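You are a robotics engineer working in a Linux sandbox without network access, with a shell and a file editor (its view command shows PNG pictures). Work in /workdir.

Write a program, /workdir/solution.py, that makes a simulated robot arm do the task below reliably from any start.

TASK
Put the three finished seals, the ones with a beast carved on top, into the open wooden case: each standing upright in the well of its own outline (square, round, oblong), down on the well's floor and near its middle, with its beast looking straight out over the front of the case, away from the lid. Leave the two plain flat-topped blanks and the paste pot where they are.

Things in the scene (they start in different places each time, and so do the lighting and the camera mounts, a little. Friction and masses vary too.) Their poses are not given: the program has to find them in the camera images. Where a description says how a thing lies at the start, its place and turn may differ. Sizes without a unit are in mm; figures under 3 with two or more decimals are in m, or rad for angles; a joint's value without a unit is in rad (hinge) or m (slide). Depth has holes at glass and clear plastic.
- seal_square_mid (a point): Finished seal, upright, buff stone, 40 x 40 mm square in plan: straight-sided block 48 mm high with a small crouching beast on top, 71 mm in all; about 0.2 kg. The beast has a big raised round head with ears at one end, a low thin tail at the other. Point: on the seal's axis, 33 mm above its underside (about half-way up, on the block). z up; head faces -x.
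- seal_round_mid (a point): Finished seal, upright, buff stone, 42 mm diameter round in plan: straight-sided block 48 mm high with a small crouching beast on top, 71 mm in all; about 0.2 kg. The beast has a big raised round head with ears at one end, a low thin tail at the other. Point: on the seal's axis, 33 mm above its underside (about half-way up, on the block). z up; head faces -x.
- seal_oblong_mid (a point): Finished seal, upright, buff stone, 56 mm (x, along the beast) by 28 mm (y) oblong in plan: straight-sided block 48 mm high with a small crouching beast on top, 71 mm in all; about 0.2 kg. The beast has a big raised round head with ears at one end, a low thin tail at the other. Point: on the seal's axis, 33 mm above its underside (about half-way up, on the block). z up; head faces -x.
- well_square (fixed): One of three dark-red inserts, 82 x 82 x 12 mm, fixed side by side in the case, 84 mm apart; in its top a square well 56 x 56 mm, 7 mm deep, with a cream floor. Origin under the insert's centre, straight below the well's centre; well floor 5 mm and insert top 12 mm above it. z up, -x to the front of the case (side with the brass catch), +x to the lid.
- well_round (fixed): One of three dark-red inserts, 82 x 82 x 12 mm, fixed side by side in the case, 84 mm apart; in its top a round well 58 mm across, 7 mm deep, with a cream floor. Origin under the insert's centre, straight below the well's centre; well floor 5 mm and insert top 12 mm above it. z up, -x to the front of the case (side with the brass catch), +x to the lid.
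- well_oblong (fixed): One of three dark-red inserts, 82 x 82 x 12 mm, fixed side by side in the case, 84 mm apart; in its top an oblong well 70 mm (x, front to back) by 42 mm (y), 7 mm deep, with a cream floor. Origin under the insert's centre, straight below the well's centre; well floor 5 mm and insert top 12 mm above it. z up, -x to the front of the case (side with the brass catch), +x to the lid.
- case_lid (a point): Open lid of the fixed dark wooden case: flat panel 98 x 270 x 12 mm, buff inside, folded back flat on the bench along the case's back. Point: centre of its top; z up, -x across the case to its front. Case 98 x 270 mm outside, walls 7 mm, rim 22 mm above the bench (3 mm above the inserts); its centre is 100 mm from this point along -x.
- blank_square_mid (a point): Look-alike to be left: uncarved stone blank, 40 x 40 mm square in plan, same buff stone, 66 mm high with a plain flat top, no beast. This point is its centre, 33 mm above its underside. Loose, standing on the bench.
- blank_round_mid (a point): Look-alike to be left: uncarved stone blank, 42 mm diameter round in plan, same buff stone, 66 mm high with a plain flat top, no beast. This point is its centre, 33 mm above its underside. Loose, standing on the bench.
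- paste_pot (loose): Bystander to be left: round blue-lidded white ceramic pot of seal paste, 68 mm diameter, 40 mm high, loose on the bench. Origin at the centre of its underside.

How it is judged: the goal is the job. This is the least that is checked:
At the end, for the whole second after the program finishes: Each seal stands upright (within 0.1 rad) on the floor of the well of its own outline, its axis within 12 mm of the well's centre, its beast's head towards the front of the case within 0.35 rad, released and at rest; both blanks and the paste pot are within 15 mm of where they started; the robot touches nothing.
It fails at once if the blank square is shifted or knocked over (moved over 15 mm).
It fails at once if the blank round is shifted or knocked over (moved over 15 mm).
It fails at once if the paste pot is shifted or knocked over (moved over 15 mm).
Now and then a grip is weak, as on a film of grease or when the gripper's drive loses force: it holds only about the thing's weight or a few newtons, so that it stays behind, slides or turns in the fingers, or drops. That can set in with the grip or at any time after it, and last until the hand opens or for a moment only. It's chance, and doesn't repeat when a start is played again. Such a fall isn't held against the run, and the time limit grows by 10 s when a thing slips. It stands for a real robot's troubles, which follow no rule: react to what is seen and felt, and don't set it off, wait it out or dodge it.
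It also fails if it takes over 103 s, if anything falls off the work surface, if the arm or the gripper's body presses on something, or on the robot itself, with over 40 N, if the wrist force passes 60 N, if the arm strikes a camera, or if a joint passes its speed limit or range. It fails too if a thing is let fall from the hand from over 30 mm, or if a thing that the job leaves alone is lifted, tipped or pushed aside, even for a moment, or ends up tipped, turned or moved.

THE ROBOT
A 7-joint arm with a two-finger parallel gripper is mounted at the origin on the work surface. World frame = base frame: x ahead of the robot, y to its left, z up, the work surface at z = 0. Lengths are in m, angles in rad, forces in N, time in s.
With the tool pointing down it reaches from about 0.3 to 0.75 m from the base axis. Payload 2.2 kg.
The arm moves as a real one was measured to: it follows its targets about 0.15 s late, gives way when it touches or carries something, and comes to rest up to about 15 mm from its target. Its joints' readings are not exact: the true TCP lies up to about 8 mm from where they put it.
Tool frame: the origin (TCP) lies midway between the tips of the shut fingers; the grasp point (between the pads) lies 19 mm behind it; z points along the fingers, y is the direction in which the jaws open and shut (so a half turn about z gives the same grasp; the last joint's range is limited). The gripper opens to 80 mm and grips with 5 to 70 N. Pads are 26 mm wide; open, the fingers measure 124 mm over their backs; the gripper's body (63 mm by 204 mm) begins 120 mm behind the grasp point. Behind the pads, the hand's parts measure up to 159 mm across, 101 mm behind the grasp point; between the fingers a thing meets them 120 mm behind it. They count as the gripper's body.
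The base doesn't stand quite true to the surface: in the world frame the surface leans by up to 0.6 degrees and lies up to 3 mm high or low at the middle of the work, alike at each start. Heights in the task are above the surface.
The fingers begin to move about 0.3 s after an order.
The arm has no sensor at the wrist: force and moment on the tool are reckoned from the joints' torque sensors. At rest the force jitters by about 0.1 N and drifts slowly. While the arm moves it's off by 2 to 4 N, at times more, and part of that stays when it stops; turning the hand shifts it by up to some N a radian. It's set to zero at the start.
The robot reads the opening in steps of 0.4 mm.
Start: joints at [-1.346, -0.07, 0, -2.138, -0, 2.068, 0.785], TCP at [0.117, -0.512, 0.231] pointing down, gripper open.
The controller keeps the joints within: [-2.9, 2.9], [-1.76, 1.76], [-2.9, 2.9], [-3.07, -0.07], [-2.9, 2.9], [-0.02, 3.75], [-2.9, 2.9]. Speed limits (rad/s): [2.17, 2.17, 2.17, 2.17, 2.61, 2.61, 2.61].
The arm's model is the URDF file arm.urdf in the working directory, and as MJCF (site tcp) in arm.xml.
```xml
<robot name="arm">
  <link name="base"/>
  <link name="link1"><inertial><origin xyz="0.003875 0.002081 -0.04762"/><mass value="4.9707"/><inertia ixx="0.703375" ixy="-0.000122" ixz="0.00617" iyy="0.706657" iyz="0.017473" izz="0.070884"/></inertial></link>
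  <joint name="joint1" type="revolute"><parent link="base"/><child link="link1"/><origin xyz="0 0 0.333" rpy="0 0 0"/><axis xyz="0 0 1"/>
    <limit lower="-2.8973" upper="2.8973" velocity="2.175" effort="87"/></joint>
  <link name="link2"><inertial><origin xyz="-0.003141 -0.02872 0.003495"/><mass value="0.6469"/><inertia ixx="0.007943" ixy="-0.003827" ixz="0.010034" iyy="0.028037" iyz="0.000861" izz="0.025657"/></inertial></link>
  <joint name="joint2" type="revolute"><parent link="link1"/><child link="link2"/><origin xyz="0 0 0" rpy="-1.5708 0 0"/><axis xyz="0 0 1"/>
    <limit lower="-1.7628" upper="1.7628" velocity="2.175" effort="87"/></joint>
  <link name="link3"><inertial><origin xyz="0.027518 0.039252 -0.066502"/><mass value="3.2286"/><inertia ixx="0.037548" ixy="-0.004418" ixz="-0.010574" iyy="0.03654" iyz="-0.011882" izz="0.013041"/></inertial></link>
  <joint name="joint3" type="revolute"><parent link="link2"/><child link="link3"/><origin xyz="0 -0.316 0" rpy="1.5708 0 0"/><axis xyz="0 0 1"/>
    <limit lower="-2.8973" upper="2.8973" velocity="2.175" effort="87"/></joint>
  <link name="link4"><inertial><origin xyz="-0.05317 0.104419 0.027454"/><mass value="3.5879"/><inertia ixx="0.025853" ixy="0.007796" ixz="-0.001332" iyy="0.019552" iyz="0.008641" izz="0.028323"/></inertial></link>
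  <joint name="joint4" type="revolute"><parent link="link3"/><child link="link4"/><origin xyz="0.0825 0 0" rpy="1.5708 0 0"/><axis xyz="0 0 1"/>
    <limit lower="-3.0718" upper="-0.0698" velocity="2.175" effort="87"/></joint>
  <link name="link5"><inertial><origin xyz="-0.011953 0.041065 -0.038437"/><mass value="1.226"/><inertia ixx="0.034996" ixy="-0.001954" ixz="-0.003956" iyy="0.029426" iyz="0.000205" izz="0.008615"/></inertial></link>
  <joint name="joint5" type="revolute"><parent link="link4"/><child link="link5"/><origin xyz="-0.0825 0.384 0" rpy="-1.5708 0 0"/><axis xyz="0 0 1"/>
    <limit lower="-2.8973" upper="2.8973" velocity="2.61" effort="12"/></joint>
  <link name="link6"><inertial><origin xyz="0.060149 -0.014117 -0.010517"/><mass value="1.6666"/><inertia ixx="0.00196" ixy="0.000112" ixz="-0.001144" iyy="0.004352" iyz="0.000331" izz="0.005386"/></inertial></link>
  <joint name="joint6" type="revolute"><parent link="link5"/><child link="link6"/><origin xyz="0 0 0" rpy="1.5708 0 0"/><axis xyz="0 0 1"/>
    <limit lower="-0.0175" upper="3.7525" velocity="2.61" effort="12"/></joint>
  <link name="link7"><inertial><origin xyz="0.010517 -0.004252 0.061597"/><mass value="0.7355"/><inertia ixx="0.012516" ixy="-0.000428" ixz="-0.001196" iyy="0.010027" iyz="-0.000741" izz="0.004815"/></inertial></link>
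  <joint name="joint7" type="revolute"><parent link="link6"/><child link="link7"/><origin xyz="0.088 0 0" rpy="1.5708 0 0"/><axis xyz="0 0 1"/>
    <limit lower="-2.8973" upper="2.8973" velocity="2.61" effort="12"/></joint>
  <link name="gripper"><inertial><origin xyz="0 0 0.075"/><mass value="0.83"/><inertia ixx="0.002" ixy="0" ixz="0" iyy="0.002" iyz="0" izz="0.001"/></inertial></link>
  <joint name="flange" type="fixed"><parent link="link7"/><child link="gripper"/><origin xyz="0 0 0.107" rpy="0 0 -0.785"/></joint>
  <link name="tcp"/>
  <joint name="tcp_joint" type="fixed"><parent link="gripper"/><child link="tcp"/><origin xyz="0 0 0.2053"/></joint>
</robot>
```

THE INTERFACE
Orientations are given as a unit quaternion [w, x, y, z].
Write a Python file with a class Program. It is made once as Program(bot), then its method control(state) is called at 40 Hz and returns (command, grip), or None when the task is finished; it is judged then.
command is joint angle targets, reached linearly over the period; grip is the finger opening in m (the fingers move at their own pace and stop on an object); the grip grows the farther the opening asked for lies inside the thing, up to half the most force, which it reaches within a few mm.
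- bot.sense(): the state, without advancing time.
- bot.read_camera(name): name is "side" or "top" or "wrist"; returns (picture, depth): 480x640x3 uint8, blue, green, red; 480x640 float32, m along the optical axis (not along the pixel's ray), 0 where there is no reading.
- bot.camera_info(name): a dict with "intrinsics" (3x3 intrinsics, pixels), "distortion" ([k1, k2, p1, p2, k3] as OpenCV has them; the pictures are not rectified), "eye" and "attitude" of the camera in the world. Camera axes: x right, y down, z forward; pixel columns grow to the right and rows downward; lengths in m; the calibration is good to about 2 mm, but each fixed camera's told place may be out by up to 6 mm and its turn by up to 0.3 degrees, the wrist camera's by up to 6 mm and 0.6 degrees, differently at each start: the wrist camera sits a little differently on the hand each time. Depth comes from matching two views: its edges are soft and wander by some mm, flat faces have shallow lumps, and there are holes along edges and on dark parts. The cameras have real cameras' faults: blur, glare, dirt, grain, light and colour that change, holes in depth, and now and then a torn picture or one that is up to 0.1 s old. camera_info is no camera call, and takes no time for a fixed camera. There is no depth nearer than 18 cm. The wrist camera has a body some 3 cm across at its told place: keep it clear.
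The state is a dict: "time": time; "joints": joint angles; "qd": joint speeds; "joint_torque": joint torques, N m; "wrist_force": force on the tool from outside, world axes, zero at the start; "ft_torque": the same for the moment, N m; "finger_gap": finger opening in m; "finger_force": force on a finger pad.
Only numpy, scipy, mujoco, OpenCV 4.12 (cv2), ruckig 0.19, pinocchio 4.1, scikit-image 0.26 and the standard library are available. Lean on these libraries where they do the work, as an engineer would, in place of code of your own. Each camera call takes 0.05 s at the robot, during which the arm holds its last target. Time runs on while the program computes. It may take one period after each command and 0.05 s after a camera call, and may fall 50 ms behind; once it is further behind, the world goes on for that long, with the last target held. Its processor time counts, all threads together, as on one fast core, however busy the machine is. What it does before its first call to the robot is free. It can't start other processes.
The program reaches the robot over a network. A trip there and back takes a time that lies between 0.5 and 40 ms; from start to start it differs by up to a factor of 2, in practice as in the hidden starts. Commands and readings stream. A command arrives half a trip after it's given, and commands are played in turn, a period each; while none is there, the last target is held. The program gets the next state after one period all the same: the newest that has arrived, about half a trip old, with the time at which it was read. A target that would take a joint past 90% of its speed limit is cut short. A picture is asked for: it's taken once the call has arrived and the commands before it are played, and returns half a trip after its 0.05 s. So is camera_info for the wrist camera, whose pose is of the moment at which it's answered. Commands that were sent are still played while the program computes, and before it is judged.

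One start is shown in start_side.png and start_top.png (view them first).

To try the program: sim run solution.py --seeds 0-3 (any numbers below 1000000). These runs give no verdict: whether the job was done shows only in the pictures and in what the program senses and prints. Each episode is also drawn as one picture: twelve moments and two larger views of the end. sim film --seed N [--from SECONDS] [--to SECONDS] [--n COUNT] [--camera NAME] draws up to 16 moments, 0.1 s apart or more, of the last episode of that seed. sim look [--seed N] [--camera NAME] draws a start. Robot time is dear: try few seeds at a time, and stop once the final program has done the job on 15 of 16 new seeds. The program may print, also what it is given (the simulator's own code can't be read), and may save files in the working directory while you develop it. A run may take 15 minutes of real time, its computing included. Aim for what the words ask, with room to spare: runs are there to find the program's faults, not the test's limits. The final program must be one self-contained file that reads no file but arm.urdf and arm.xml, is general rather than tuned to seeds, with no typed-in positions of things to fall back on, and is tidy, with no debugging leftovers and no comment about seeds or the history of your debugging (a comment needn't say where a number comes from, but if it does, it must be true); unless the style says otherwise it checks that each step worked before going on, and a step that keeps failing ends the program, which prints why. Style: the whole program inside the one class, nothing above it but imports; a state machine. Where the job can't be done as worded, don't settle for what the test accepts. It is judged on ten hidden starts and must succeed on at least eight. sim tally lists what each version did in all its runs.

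View /workdir/start_side.png

View /workdir/start_top.png

```bash
cd /workdir; ls -la; cat arm.xml; sim --help; nproc
```

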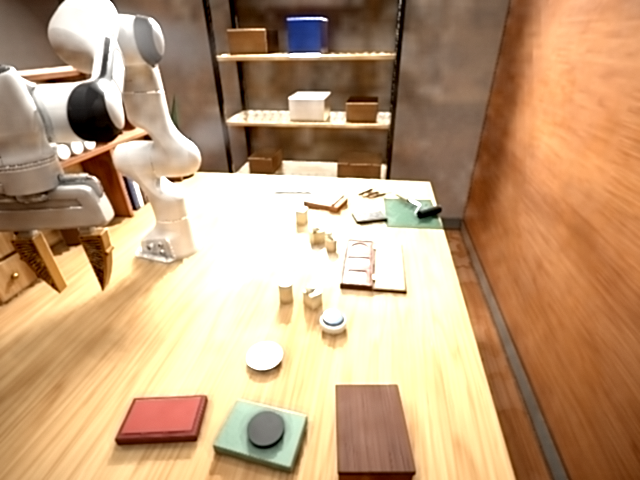

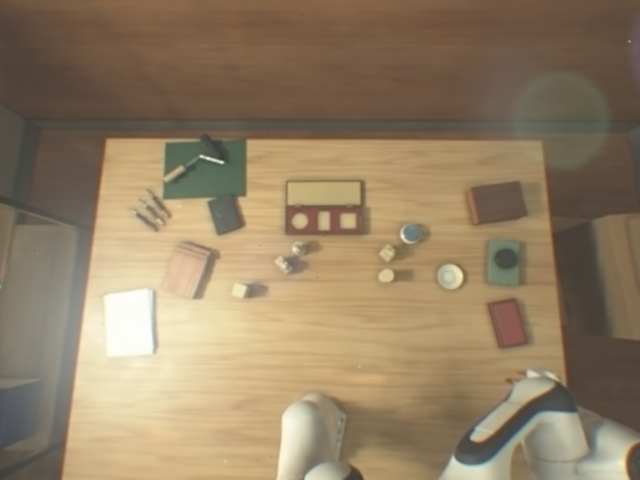

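```text
total 636
drwxr-xr-x  3 agent agent   4096 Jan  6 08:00 .
drwxr-xr-x 23 root  root    4096 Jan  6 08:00 ..
-rw-r--r--  1 agent agent   3568 Jan  1  1970 arm.urdf
-rw-r--r--  1 agent agent   2540 Jan  1  1970 arm.xml
drwxr-xr-x  2 agent agent   4096 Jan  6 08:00 pics
-rw-r--r--  1 agent agent 366270 Jan  1  1970 start_side.png
-rw-r--r--  1 agent agent 260533 Jan  1  1970 start_top.png
<mujoco model="arm">
  <compiler angle="radian" eulerseq="XYZ"/>
  <worldbody>
    <body name="link1" pos="0 0 0.333" euler="0 0 0">
      <joint name="joint1" axis="0 0 1" range="-2.8973 2.8973" armature="0.135"/>
      <inertial pos="0.003875 0.002081 -0.04762" mass="4.9707" fullinertia="0.703375 0.706657 0.070884 -0.000122 0.00617 0.017473"/>
      <body name="link2" pos="0 0 0" euler="-1.5708 0 0">
        <joint name="joint2" axis="0 0 1" range="-1.7628 1.7628" armature="0.271"/>
        <inertial pos="-0.003141 -0.02872 0.003495" mass="0.6469" fullinertia="0.007943 0.028037 0.025657 -0.003827 0.010034 0.000861"/>
        <body name="link3" pos="0 -0.316 0" euler="1.5708 0 0">
          <joint name="joint3" axis="0 0 1" range="-2.8973 2.8973" armature="0.0984"/>
          <inertial pos="0.027518 0.039252 -0.066502" mass="3.2286" fullinertia="0.037548 0.03654 0.013041 -0.004418 -0.010574 -0.011882"/>
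          <body name="link4" pos="0.0825 0 0" euler="1.5708 0 0">
            <joint name="joint4" axis="0 0 1" range="-3.0718 -0.0698" armature="0.0771"/>
            <inertial pos="-0.05317 0.104419 0.027454" mass="3.5879" fullinertia="0.025853 0.019552 0.028323 0.007796 -0.001332 0.008641"/>
            <body name="link5" pos="-0.0825 0.384 0" euler="-1.5708 0 0">
              <joint name="joint5" axis="0 0 1" range="-2.8973 2.8973" armature="0.0378"/>
              <inertial pos="-0.011953 0.041065 -0.038437" mass="1.226" fullinertia="0.034996 0.029426 0.008615 -0.001954 -0.003956 0.000205"/>
              <body name="link6" pos="0 0 0" euler="1.5708 0 0">
                <joint name="joint6" axis="0 0 1" range="-0.0175 3.7525" armature="0.0402"/>
                <inertial pos="0.060149 -0.014117 -0.010517" mass="1.6666" fullinertia="0.00196 0.004352 0.005386 0.000112 -0.001144 0.000331"/>
                <body name="link7" pos="0.088 0 0" euler="1.5708 0 0">
                  <joint name="joint7" axis="0 0 1" range="-2.8973 2.8973" armature="0.0228"/>
                  <inertial pos="0.010517 -0.004252 0.061597" mass="0.7355" fullinertia="0.012516 0.010027 0.004815 -0.000428 -0.001196 -0.000741"/>
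                  <body name="gripper" pos="0 0 0.107" euler="0 0 -0.785">
                    <inertial pos="0 0 0.075" mass="0.83" diaginertia="0.002 0.002 0.001"/>
                    <site name="tcp" pos="0 0 0.2053"/>
                  </body>
                </body>
              </body>
            </body>
          </body>
        </body>
      </body>
    </body>
  </worldbody>
</mujoco>usage: sim [-h] {run,look,film,tally} ...

positional arguments:
  {run,look,film,tally}

options:
  -h, --help            show this help message and exit
4
```

```bash
cd /workdir; sim run --help; sim look --help; sim film --help; for s in 1 2 3 4 5 6; do sim look --seed $s --camera top; done; sim look --seed 1 --camera wrist; ls pics
```

```text
usage: sim run [-h] [--seeds SEEDS] [--film] program

positional arguments:
  program

options:
  -h, --help     show this help message and exit
  --seeds SEEDS
  --film
usage: sim look [-h] [--seed SEED] [--camera CAMERA]

options:
  -h, --help       show this help message and exit
  --seed SEED
  --camera CAMERA
usage: sim film [-h] [--seed SEED] [--from START] [--to STOP] [--n N]
                [--camera CAMERA]

options:
  -h, --help       show this help message and exit
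  --seed SEED
  --from START
  --to STOP
  --n N
  --camera CAMERA
picture: /workdir/pics/look_1.png
picture: /workdir/pics/look_2.png
picture: /workdir/pics/look_3.png
picture: /workdir/pics/look_4.png
picture: /workdir/pics/look_5.png
picture: /workdir/pics/look_6.png
picture: /workdir/pics/look_7.png
look_1.png
look_2.png
look_3.png
look_4.png
look_5.png
look_6.png
look_7.png
```

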